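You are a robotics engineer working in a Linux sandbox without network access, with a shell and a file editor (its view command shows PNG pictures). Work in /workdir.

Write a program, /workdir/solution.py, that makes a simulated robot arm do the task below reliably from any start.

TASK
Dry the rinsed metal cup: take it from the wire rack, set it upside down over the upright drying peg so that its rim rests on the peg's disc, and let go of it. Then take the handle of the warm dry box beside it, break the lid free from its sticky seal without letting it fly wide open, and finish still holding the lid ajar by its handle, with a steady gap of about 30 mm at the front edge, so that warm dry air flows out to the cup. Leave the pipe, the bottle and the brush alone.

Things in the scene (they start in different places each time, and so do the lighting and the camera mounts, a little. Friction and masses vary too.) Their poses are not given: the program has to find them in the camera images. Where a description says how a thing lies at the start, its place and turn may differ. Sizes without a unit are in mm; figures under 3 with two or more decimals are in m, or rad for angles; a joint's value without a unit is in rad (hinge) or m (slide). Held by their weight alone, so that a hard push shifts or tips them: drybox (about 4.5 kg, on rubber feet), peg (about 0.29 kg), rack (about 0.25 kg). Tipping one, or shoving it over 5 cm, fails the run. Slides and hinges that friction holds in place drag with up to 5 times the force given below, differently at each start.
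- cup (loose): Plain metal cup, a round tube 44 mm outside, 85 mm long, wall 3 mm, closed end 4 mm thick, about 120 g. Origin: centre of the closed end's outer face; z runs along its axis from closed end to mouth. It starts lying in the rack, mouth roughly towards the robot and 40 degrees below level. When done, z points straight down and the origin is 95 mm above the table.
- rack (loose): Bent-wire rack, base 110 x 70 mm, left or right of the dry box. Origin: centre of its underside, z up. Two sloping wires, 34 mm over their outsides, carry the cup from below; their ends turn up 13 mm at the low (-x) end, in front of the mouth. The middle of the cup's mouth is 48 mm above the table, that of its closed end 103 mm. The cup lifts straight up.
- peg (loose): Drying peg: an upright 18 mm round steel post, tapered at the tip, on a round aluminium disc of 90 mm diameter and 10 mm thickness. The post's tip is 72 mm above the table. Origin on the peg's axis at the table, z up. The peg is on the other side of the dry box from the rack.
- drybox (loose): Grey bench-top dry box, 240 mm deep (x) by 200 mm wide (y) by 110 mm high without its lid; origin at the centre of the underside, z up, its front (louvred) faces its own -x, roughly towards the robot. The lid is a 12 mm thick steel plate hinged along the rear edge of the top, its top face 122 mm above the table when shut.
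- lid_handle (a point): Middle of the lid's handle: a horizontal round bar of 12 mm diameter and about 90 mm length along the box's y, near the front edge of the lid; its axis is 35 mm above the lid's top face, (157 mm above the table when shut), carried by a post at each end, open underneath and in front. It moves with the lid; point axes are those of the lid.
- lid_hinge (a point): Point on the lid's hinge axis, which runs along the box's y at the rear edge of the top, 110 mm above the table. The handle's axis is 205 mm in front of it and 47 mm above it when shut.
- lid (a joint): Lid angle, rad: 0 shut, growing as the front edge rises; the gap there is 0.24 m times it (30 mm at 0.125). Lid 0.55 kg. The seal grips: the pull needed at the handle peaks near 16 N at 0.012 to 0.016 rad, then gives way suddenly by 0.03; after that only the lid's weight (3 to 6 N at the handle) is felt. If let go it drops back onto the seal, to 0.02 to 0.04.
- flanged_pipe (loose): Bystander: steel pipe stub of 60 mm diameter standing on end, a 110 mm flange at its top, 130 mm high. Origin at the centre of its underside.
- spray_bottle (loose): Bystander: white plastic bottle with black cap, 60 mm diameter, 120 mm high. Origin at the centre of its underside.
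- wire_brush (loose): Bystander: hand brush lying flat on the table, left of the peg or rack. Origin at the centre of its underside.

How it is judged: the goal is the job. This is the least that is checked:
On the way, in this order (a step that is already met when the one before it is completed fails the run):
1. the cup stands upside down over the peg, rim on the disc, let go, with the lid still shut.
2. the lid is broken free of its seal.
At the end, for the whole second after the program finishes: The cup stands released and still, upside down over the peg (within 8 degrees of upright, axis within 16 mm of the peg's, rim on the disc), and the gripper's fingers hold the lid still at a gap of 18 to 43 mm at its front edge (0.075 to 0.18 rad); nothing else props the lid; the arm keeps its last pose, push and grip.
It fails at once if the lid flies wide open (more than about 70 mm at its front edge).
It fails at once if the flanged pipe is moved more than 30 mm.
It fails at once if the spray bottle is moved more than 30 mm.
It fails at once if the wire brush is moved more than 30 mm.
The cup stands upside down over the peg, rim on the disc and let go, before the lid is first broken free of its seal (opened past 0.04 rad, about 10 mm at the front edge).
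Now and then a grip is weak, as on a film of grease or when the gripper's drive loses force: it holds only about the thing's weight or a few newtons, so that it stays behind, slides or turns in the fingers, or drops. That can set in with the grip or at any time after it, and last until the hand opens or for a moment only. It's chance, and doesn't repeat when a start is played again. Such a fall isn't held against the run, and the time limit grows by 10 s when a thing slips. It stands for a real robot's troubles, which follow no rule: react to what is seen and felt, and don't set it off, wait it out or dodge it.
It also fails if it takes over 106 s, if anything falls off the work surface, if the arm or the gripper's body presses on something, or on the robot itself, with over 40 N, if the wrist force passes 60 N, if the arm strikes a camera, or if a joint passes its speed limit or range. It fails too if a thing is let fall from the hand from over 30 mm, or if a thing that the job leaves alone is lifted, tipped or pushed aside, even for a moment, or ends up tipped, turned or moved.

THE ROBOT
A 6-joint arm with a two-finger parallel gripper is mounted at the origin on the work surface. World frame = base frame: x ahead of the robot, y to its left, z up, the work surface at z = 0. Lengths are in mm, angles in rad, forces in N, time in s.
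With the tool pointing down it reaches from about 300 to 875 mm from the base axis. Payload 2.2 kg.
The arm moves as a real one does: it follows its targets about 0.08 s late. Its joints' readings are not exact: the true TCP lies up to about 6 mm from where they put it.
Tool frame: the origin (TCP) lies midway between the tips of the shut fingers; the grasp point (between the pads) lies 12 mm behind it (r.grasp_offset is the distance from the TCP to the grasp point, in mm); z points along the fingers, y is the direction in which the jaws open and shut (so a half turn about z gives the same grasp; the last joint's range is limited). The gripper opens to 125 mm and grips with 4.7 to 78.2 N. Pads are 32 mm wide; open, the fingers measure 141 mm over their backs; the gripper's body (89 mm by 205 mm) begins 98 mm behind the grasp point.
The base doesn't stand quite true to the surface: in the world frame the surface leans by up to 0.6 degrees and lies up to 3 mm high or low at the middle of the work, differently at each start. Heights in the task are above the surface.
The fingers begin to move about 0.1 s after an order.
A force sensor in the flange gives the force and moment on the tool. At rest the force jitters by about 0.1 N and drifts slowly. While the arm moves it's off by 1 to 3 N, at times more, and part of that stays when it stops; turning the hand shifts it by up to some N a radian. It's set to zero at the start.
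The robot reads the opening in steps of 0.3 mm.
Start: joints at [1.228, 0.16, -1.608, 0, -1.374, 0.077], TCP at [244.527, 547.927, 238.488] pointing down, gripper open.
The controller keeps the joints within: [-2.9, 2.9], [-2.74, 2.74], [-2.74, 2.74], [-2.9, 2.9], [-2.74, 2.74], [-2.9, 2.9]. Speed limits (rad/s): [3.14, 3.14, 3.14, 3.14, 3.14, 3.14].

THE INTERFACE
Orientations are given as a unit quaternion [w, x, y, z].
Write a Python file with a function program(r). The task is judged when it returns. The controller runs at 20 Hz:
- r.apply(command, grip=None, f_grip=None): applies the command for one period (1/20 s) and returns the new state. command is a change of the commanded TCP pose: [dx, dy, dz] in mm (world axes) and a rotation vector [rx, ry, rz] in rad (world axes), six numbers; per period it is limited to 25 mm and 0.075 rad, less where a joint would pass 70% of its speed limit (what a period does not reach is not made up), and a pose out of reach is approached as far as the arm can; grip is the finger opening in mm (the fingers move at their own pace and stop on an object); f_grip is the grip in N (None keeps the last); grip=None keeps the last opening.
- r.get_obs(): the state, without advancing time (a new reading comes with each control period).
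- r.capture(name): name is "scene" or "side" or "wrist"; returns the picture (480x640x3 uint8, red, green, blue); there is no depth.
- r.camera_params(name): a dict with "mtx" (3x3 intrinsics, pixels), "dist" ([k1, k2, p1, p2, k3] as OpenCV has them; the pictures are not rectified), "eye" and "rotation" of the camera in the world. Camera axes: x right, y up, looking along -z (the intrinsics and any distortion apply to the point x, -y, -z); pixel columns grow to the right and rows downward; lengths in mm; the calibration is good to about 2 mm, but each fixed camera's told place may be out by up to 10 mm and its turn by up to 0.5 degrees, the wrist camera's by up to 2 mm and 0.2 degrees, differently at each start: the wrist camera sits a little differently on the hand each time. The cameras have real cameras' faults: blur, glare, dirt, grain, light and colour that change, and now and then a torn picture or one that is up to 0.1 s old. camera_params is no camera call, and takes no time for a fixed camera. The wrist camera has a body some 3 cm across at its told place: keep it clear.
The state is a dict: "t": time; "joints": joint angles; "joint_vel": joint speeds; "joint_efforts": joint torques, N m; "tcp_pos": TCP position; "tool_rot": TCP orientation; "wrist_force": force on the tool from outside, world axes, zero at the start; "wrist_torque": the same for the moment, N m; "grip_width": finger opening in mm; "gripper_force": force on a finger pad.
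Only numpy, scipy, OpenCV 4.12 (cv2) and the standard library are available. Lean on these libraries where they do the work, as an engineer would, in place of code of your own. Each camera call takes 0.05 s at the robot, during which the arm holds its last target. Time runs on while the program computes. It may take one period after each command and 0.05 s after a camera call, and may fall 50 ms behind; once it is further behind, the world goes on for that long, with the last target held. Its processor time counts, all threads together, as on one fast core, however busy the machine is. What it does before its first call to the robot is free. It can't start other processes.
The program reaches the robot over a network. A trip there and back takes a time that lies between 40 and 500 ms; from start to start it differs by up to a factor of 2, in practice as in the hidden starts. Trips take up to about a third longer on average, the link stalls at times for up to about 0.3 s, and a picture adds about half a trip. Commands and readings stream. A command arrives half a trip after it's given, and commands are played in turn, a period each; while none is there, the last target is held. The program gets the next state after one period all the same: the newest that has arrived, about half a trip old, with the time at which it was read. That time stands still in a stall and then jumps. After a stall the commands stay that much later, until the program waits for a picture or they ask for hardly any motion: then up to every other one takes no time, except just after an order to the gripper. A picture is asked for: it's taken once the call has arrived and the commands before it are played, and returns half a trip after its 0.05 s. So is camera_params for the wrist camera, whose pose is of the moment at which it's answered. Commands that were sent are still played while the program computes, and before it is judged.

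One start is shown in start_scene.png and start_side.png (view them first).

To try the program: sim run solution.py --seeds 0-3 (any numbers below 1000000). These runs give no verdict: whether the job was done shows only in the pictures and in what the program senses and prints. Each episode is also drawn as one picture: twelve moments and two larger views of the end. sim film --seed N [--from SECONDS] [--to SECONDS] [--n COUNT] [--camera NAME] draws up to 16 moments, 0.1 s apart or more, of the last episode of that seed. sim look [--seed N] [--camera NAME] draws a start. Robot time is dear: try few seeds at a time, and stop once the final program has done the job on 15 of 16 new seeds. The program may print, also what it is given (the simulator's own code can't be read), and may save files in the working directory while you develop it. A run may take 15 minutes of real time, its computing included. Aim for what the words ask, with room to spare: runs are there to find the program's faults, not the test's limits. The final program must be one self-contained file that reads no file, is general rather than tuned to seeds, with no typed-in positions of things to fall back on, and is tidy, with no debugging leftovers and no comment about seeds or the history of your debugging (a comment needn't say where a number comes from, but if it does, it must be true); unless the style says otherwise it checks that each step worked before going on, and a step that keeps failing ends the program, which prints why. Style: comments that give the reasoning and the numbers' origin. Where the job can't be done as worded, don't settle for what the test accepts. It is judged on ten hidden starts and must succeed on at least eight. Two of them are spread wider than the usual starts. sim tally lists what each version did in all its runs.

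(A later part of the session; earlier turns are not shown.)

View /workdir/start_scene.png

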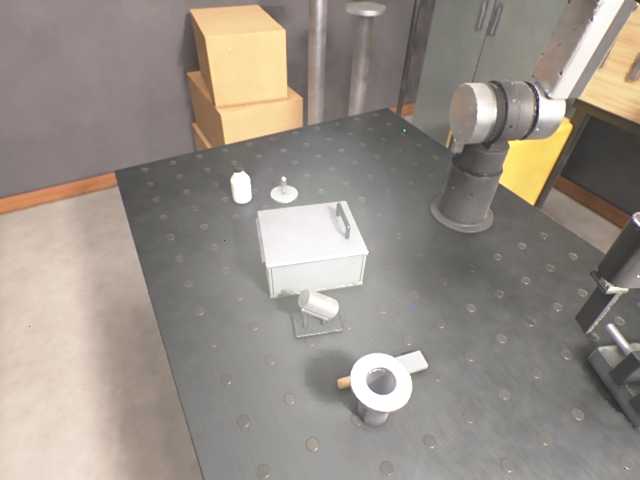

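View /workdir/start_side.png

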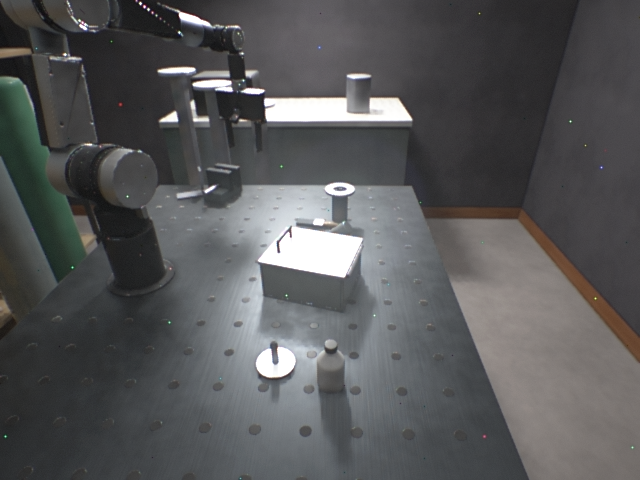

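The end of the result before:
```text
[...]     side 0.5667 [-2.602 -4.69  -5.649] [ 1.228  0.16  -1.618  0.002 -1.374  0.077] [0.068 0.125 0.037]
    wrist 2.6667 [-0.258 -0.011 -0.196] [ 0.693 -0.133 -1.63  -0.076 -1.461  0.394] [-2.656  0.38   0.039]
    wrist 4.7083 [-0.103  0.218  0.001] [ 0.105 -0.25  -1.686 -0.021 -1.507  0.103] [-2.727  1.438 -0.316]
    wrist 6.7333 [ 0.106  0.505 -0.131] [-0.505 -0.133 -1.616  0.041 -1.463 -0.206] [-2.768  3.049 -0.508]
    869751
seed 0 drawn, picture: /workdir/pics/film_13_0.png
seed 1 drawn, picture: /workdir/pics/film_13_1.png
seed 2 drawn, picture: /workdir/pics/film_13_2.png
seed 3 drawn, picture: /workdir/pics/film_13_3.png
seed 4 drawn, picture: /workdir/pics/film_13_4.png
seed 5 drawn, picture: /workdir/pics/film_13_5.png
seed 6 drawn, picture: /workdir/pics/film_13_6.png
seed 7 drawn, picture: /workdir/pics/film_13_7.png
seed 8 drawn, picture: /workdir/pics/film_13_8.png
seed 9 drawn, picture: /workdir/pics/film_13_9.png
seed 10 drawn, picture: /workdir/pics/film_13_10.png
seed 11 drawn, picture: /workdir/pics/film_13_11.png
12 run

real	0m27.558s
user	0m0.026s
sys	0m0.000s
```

```bash
cd /workdir; i=0; for k in 878955 889661 895439 889488 899179 887197 887128 868370 917075 889124 887301 869751; do mv d/s_$k.pkl d/s$i.pkl; i=$((i+1)); done
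python3 -c "
import cv2,numpy as np,pickle
from scipy.spatial.transform import Rotation as R
np.set_printoptions(precision=3,suppress=True)
for g in range(3):
  rows=[]
  for s in range(4*g,4*g+4):
    v,l=pickle.load(open(f'd/s{s}.pkl','rb'))
    rows.append(np.hstack([x[1][:390,:,::-1] for x in v[2:]]))
    for n,im,p,o,o2 in v[2:]:
      Rt=R.from_quat(o['tool_rot'],scalar_first=True)
      if s<4: print(s,Rt.inv().apply(p['eye']-o['tcp_pos']),(Rt.inv()*R.from_quat(p['rotation'],scalar_first=True)).as_rotvec(),p['mtx'][0],o2['t']-o['t'])
  cv2.imwrite(f'm{g}.png',np.vstack(rows))"
```

View /workdir/m0.png

View /workdir/m1.png

View /workdir/m2.png

```text
0 [  70.312   24.262 -206.005] [2.105 2.105 0.231] [422.133   0.    316.567] 0.17499999999999982
0 [  70.312   24.281 -205.899] [2.105 2.105 0.231] [422.133   0.    316.567] 0.17499999999999982
0 [  70.273   24.312 -205.917] [2.105 2.105 0.231] [422.133   0.    316.567] 0.1750000000000007
1 [  70.317   24.286 -206.017] [2.105 2.105 0.231] [422.133   0.    316.567] 0.33340000000000014
1 [  70.295   24.298 -205.902] [2.105 2.105 0.231] [422.133   0.    316.567] 0.2834000000000003
1 [  70.357   24.329 -206.156] [2.105 2.105 0.23 ] [422.133   0.    316.567] 0.28339999999999943
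2 [  70.31    24.271 -205.998] [2.105 2.105 0.231] [422.133   0.    316.567] 0.16670000000000007
2 [  70.308   24.296 -205.896] [2.105 2.105 0.231] [422.133   0.    316.567] 0.16669999999999963
2 [  70.267   24.304 -205.889] [2.105 2.105 0.231] [422.133   0.    316.567] 0.16659999999999986
3 [  70.311   24.257 -206.009] [2.105 2.105 0.231] [422.133   0.    316.567] 0.20000000000000018
3 [  70.307   24.29  -205.893] [2.105 2.105 0.231] [422.133   0.    316.567] 0.18330000000000002
3 [  70.274   24.314 -205.917] [2.105 2.105 0.231] [422.133   0.    316.567] 0.18330000000000002
```

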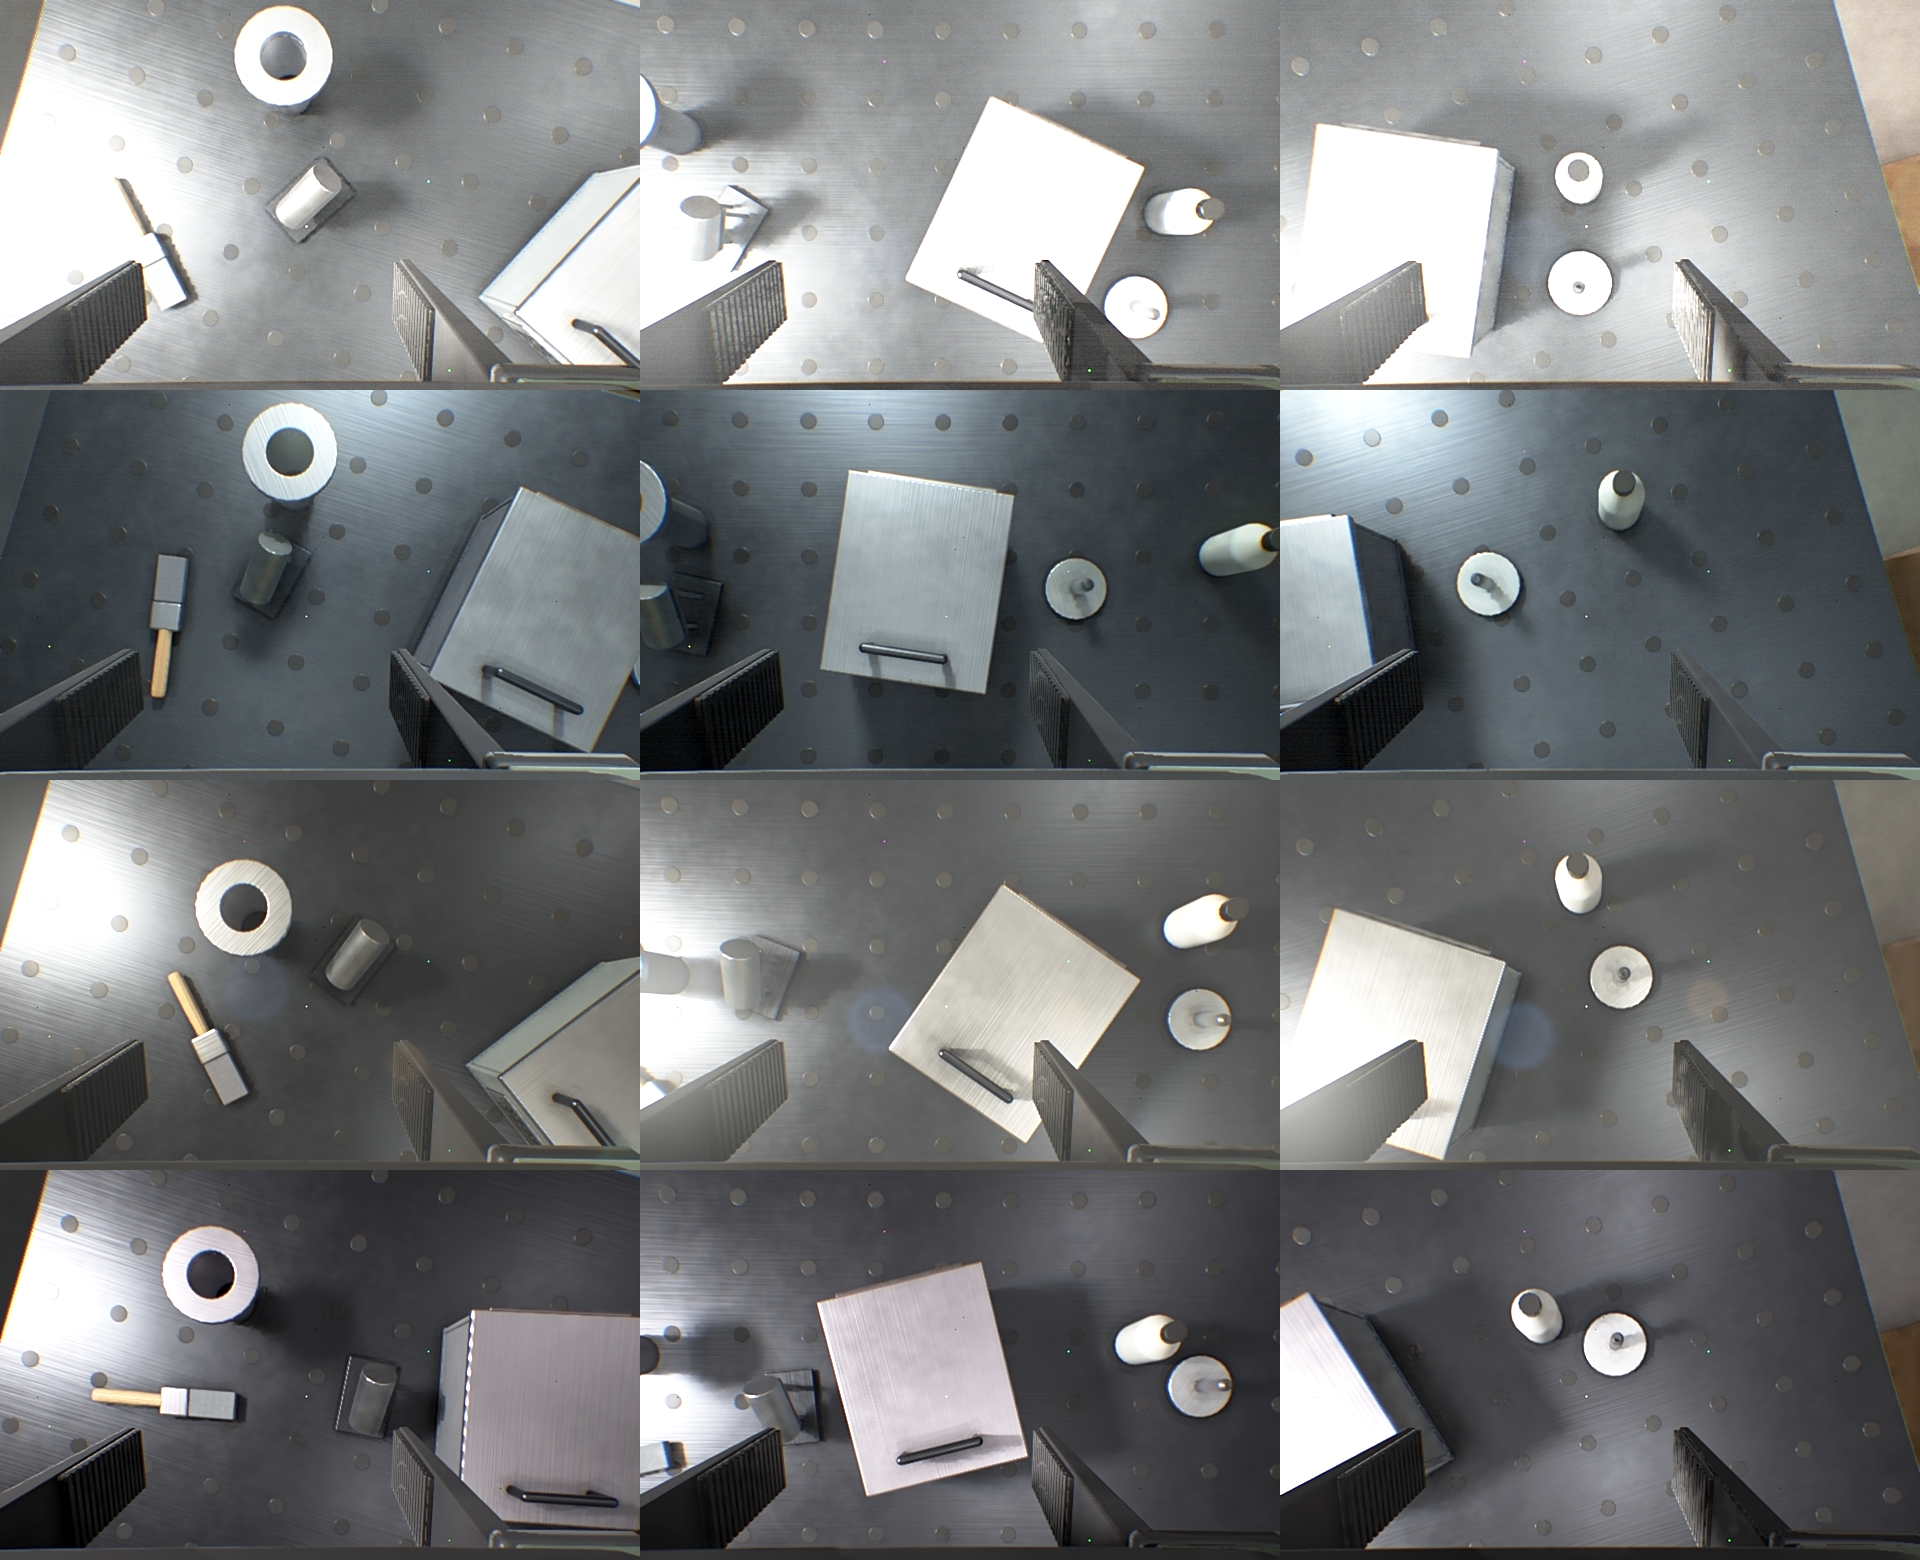

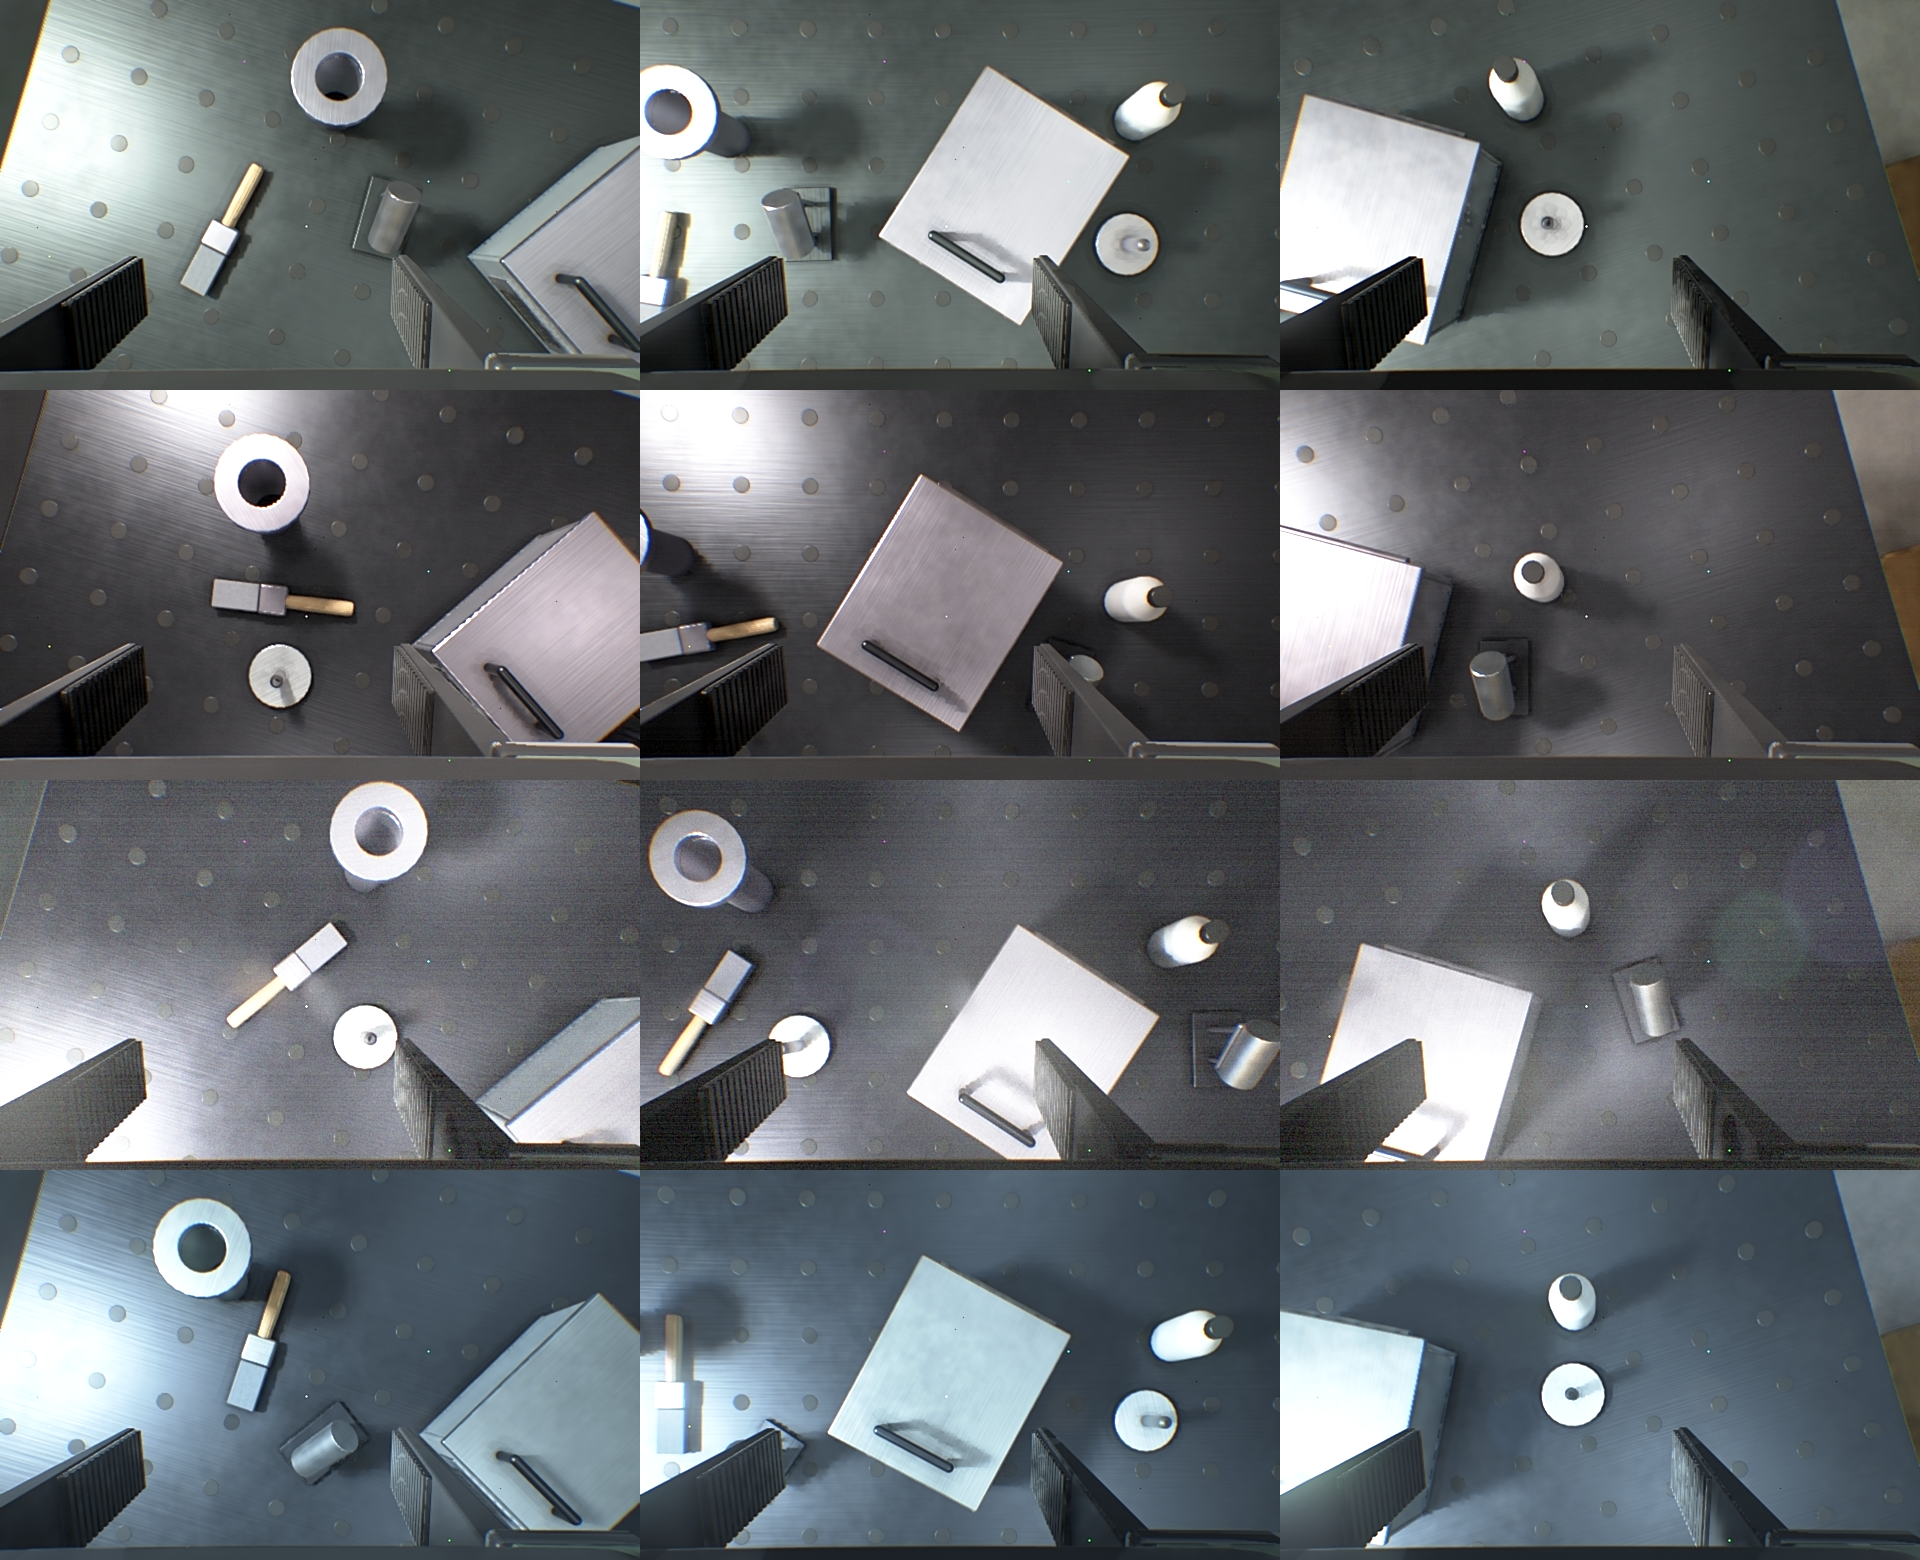

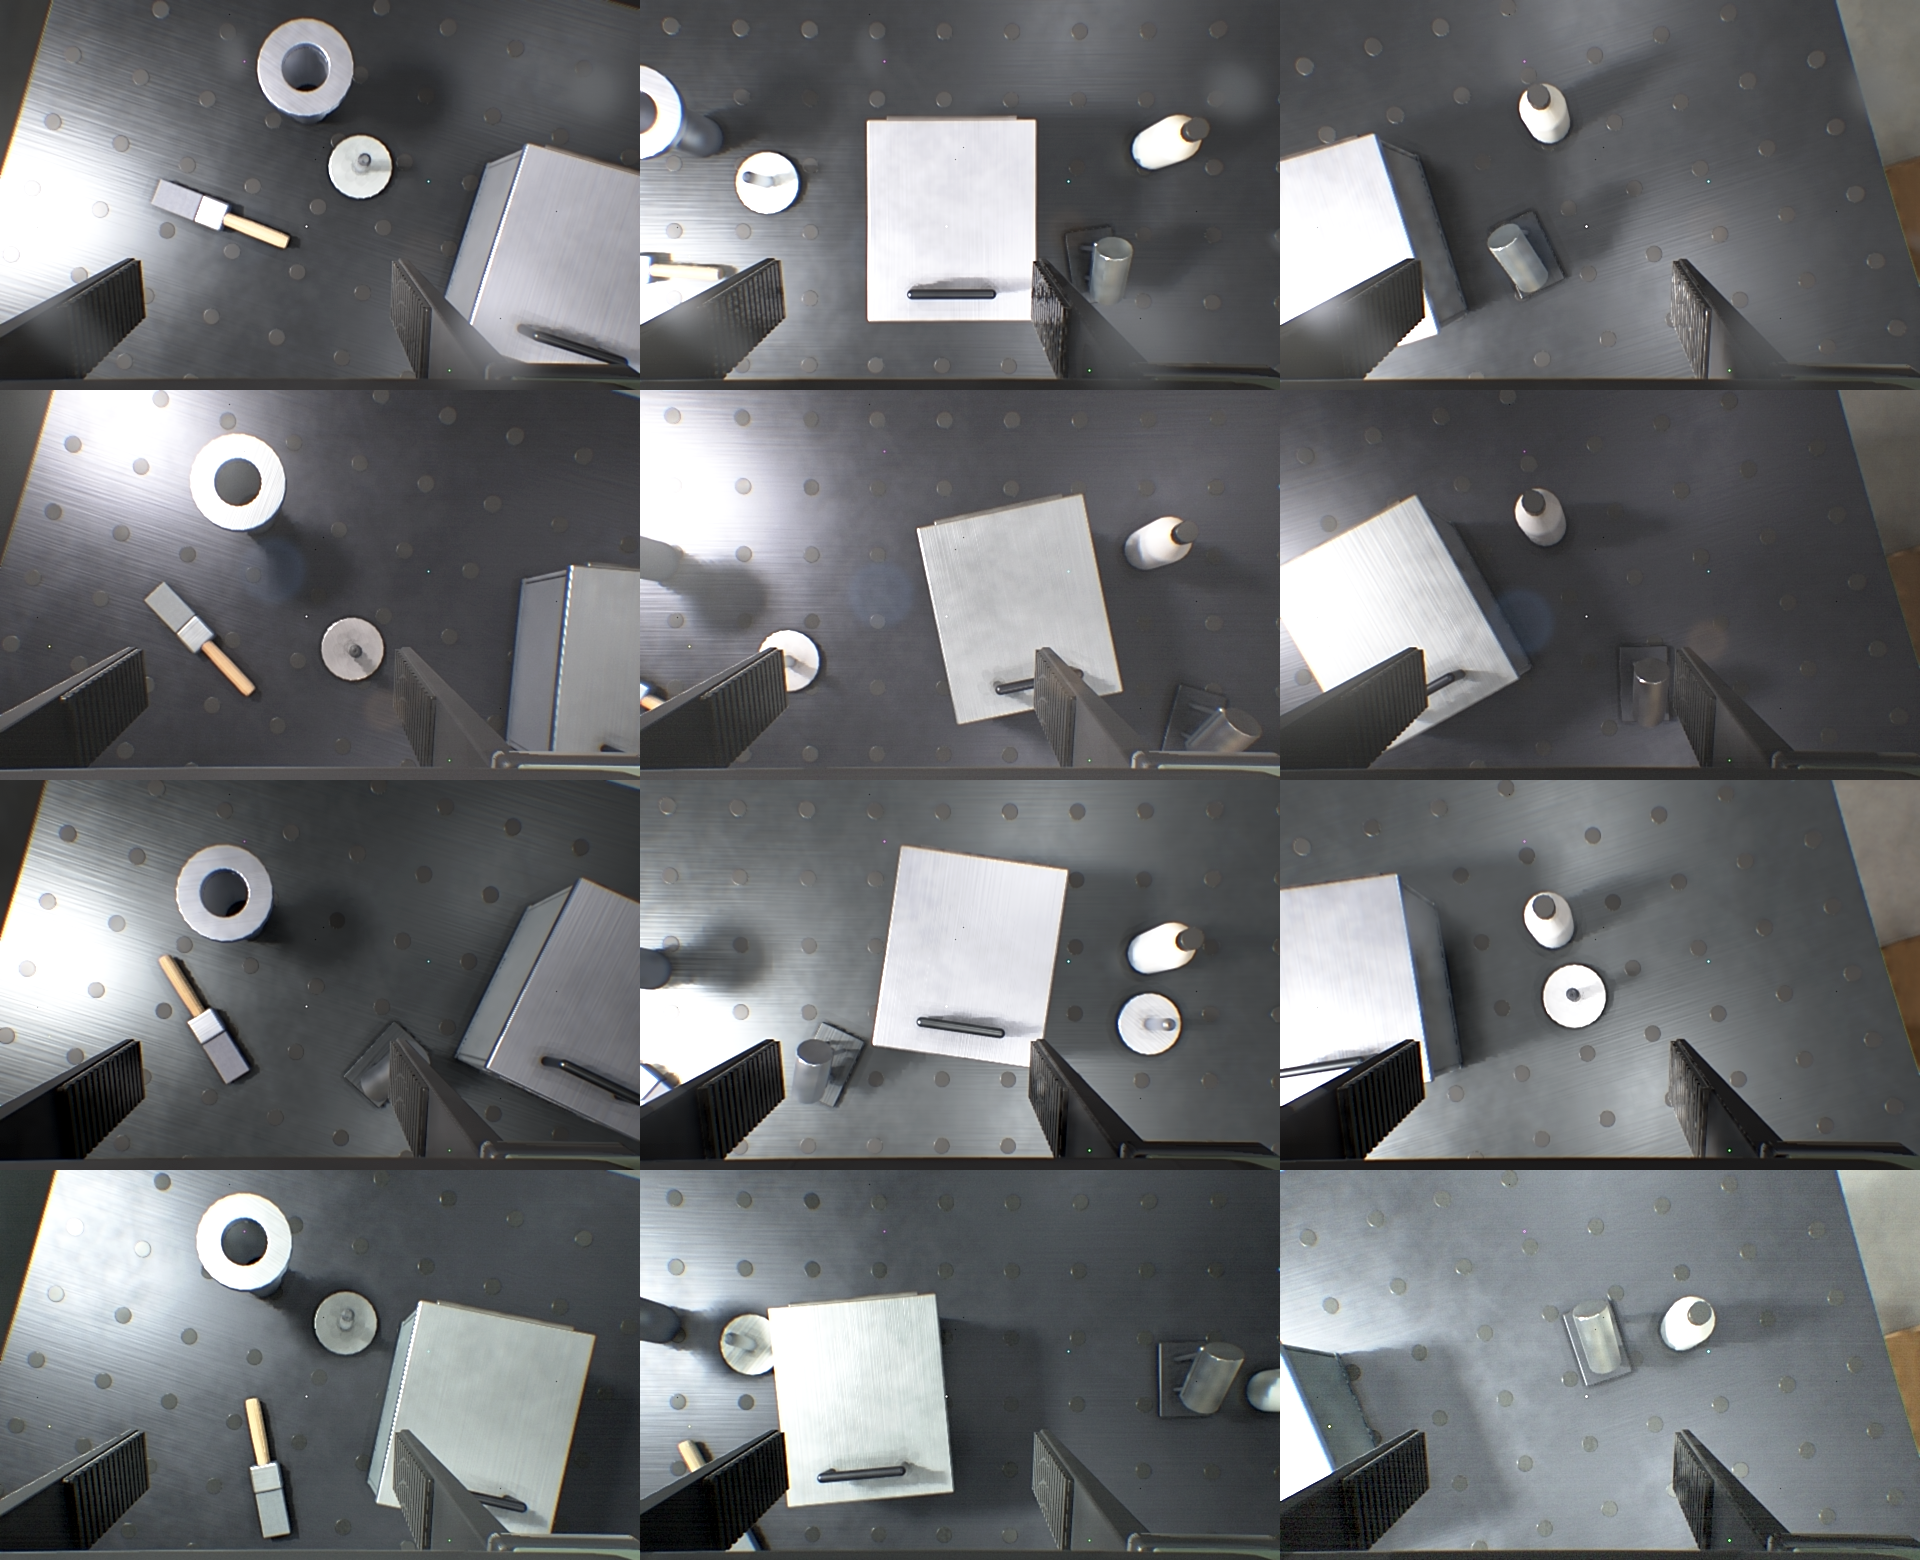

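```bash
cd /workdir; cat > kin.py <<'E'
import numpy as np,pickle,itertools
from scipy.spatial.transform import Rotation as R
np.set_printoptions(precision=3,suppress=True)
v,l=pickle.load(open('d/s0.pkl','rb'))
Q=np.array([o['joints'] for o,_,_ in l]);P=np.array([o['tcp_pos'] for o,_,_ in l]);T=R.from_quat([o['tool_rot'] for o,_,_ in l],scalar_first=True)
res=[]
for sg in itertools.product([1,-1],repeat=5):
    sg=(1,)+sg; Rs=[];C=R.identity(len(Q))
    for a,s,q in zip('zyyzyz',sg,Q.T): C=C*R.from_euler(a,s*q);Rs.append(C)
    D=C.inv()*T; res.append(((D*D.mean().inv()).magnitude().max(),sg,D.mean().as_rotvec(),Rs))
res.sort(key=lambda x:x[0])
for x in res[:3]: print(x[:3])
Rs=res[0][3]
cols=[np.tile([0,0,1.],(len(Q),1))];names=['z0']
for i,ax in [(0,0),(0,1),(1,0),(1,2),(2,0),(2,2),(3,1),(5,2)]:
    cols.append(Rs[i].as_matrix()[:,:,ax]);names.append((i,ax))
A=np.stack(cols,-1).reshape(-1,len(cols));x=np.linalg.lstsq(A,P.ravel(),rcond=None)[0]
print(list(zip(names,x.round(2))),np.abs(A@x-P.ravel()).max())
for o,p,q in l[25:75]: print(o['t'],o['tcp_pos']-p,o['wrist_force'],o['wrist_torque'],np.abs(o['joint_vel']).max())
E
python3 kin.py
```

```text
(np.float64(7.882124364233345e-16), (1, 1, -1, 1, -1, 1), array([ 0.   , -0.   ,  3.142]))
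(np.float64(0.1055921402342875), (1, 1, 1, -1, -1, -1), array([ 3.1  ,  0.009, -0.284]))
(np.float64(0.13409069818937744), (1, 1, -1, -1, -1, 1), array([-0.034, -0.083,  3.134]))
[('z0', np.float64(339.56)), ((0, 0), np.float64(-0.0)), ((0, 1), np.float64(15.86)), ((1, 0), np.float64(-0.0)), ((1, 2), np.float64(404.13)), ((2, 0), np.float64(-0.0)), ((2, 2), np.float64(544.37)), ((3, 1), np.float64(-61.81)), ((5, 2), np.float64(393.43))] 9.663381206337363e-13
1.85 [-30.683  28.827 -21.253] [ 6.562 -4.232  0.606] [-0.287  0.009 -0.093] 0.45720704119107625
1.9083 [-21.57   19.158 -15.072] [ 6.466 -4.818  1.74 ] [-0.314  0.023 -0.103] 0.38430823671373116
1.9583 [-14.472  11.654 -10.269] [ 7.135 -5.629  1.351] [-0.31   0.007 -0.11 ] 0.3170082777574963
2.0083 [-8.784  5.653 -6.446] [ 6.602 -5.321  1.604] [-0.348  0.047 -0.106] 0.24260752480027792
2.0583 [-4.519  1.492 -3.406] [ 6.515 -4.762  1.427] [-0.373  0.014 -0.108] 0.1618432310960018
2.1083 [-1.828 -0.802 -1.007] [ 5.864 -4.756  1.795] [-0.362  0.048 -0.113] 0.0780637041269881
2.1583 [-0.52  -1.34   0.288] [ 5.629 -4.279  1.504] [-0.311  0.032 -0.098] 0.02807338929295832
2.2083 [-0.573 -0.909  0.192] [ 4.492 -3.571  1.261] [-0.225  0.109 -0.067] 0.015625271163549278
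2.2583 [-0.654 -0.826 -0.397] [ 5.169 -3.39   1.066] [-0.216  0.15  -0.076] 0.016066991903242435
2.3083 [-0.424 -1.063 -0.711] [ 5.368 -3.945  1.083] [-0.28   0.099 -0.102] 0.011255323420911113
2.85 [-0.42   1.587 -0.209] [ 5.207 -4.134  0.85 ] [-0.245  0.14  -0.081] 0.0026802365190606928
2.8917 [-0.964  6.085 -0.462] [ 5.413 -4.396  0.922] [-0.273  0.142 -0.089] 0.001555857809164272
2.9417 [-1.932 13.518 -0.965] [ 5.739 -3.97   0.932] [-0.273  0.127 -0.084] 0.0008920806180996957
3.0 [-3.301 23.804 -1.621] [ 5.463 -4.331  0.931] [-0.236  0.127 -0.096] 0.0018357958592931582
3.05 [-5.015 36.614 -2.492] [ 5.55  -4.057  0.86 ] [-0.267  0.128 -0.088] 0.0023124194885243334
3.1 [-6.826 51.326 -3.41 ] [ 5.346 -0.865  0.779] [ 0.008  0.184 -0.022] 0.06837479499120917
3.15 [-8.098 64.539 -4.006] [ 5.68  -1.298  0.416] [ 0.003  0.148 -0.042] 0.18926564509670674
3.2 [-9.472 75.954 -4.391] [ 4.961 -3.533  1.425] [-0.167  0.103 -0.07 ] 0.2562519982101468
3.25 [-11.156  86.974  -5.117] [ 5.361 -1.699  1.758] [ 0.008  0.153 -0.038] 0.36565117083505694
3.3 [-12.454  95.25   -5.809] [ 5.56  -3.214  0.336] [-0.094  0.176 -0.043] 0.47345772753918614
3.3417 [-13.564 104.23   -6.257] [ 5.916 -4.249  0.271] [-0.128  0.128 -0.052] 0.54239558854389
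3.4 [-13.754 106.062  -5.989] [ 4.499 -4.002  2.137] [-0.117  0.154 -0.059] 0.6408266707846404
3.45 [-13.983 108.262  -5.862] [ 5.001 -3.452  2.872] [-0.148  0.13  -0.069] 0.7167607425111667
3.5 [-13.96  108.299  -5.617] [ 7.003 -3.05  -0.298] [-0.161  0.126 -0.093] 0.7803081475599761
3.5417 [-14.136 109.684  -5.533] [ 6.973 -4.79  -1.53 ] [-0.2    0.142 -0.078] 0.8230465512670796
3.6 [-13.062 101.782  -4.781] [ 4.67  -4.374 -0.862] [-0.243  0.124 -0.116] 0.8617378761581036
3.6417 [-12.681  98.934  -4.462] [ 4.415 -5.303 -1.287] [-0.234  0.123 -0.106] 0.8731485893695718
3.7 [-11.1    86.916  -3.568] [ 6.152 -6.649  2.088] [-0.268  0.118 -0.107] 0.8656236829746641
3.75 [-9.76  76.699 -2.899] [ 6.417 -5.939  1.366] [-0.292  0.112 -0.13 ] 0.8340692606408044
3.8 [-8.623 64.724 -2.857] [ 7.267 -7.324  2.716] [-0.343  0.095 -0.141] 0.7810489700964507
3.85 [-7.491 51.569 -3.12 ] [ 8.171 -7.025  1.066] [-0.336  0.095 -0.139] 0.7120563401653903
3.9 [-5.989 37.362 -2.292] [ 6.591 -8.011 -0.833] [-0.36   0.132 -0.137] 0.6189623563343342
3.95 [-4.06  23.889 -0.837] [ 6.637 -6.612  1.017] [-0.374  0.083 -0.149] 0.5183627760931634
4.0 [-2.583 12.956 -0.   ] [ 5.38  -6.85   1.302] [-0.381  0.068 -0.145] 0.4021059900000659
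4.0583 [-1.462  3.804  0.367] [ 6.854 -8.182  2.442] [-0.396  0.084 -0.158] 0.26117824058383643
4.1 [-0.96  -0.158  0.499] [ 6.828 -8.68   1.339] [-0.437  0.08  -0.164] 0.1475035005081014
4.15 [-0.558 -1.79   0.49 ] [ 6.622 -7.513  1.35 ] [-0.348  0.071 -0.141] 0.03334495633489543
4.2 [-0.472 -1.129  0.317] [ 6.795 -6.43   1.622] [-0.237  0.087 -0.111] 0.03334829216484358
4.2417 [-0.46  -0.532  0.214] [ 6.603 -5.652  1.502] [-0.163  0.098 -0.098] 0.003995807379902039
4.2833 [-0.409 -0.628  0.201] [ 6.659 -6.765  1.102] [-0.279  0.108 -0.115] 0.00492974098068945
4.825 [0.161 1.767 0.102] [ 6.229 -6.352  1.013] [-0.233  0.11  -0.113] 0.0011671686390793742
4.8833 [0.783 6.324 0.401] [ 6.277 -6.348  1.12 ] [-0.259  0.096 -0.13 ] 0.0015934114052450251
4.9333 [ 1.77  13.804  0.895] [ 6.414 -6.276  1.105] [-0.228  0.087 -0.125] 0.0011009315601569
4.975 [ 3.137 24.054  1.572] [ 6.383 -6.49   0.908] [-0.24   0.104 -0.114] 0.00223441920070136
5.0333 [ 4.847 36.883  2.447] [ 6.395 -6.159  1.041] [-0.211  0.108 -0.113] 0.024415321626984846
5.0833 [ 6.853 51.388  3.406] [ 6.452 -4.247  0.676] [-0.005  0.101 -0.075] 0.09866525310658142
5.1333 [ 8.981 64.666  4.598] [ 5.625 -4.088 -0.132] [ 0.004  0.038 -0.065] 0.24247231848277354
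5.1917 [10.267 74.214  5.665] [ 6.089 -6.367  1.103] [-0.071  0.069 -0.08 ] 0.3905078776468018
5.2333 [11.612 85.408  6.495] [ 7.39  -5.859  1.32 ] [-0.045  0.072 -0.076] 0.48462515358510055
5.275 [12.746 95.774  7.138] [ 6.56  -6.051  0.938] [-0.08   0.084 -0.089] 0.5742227867196922
```

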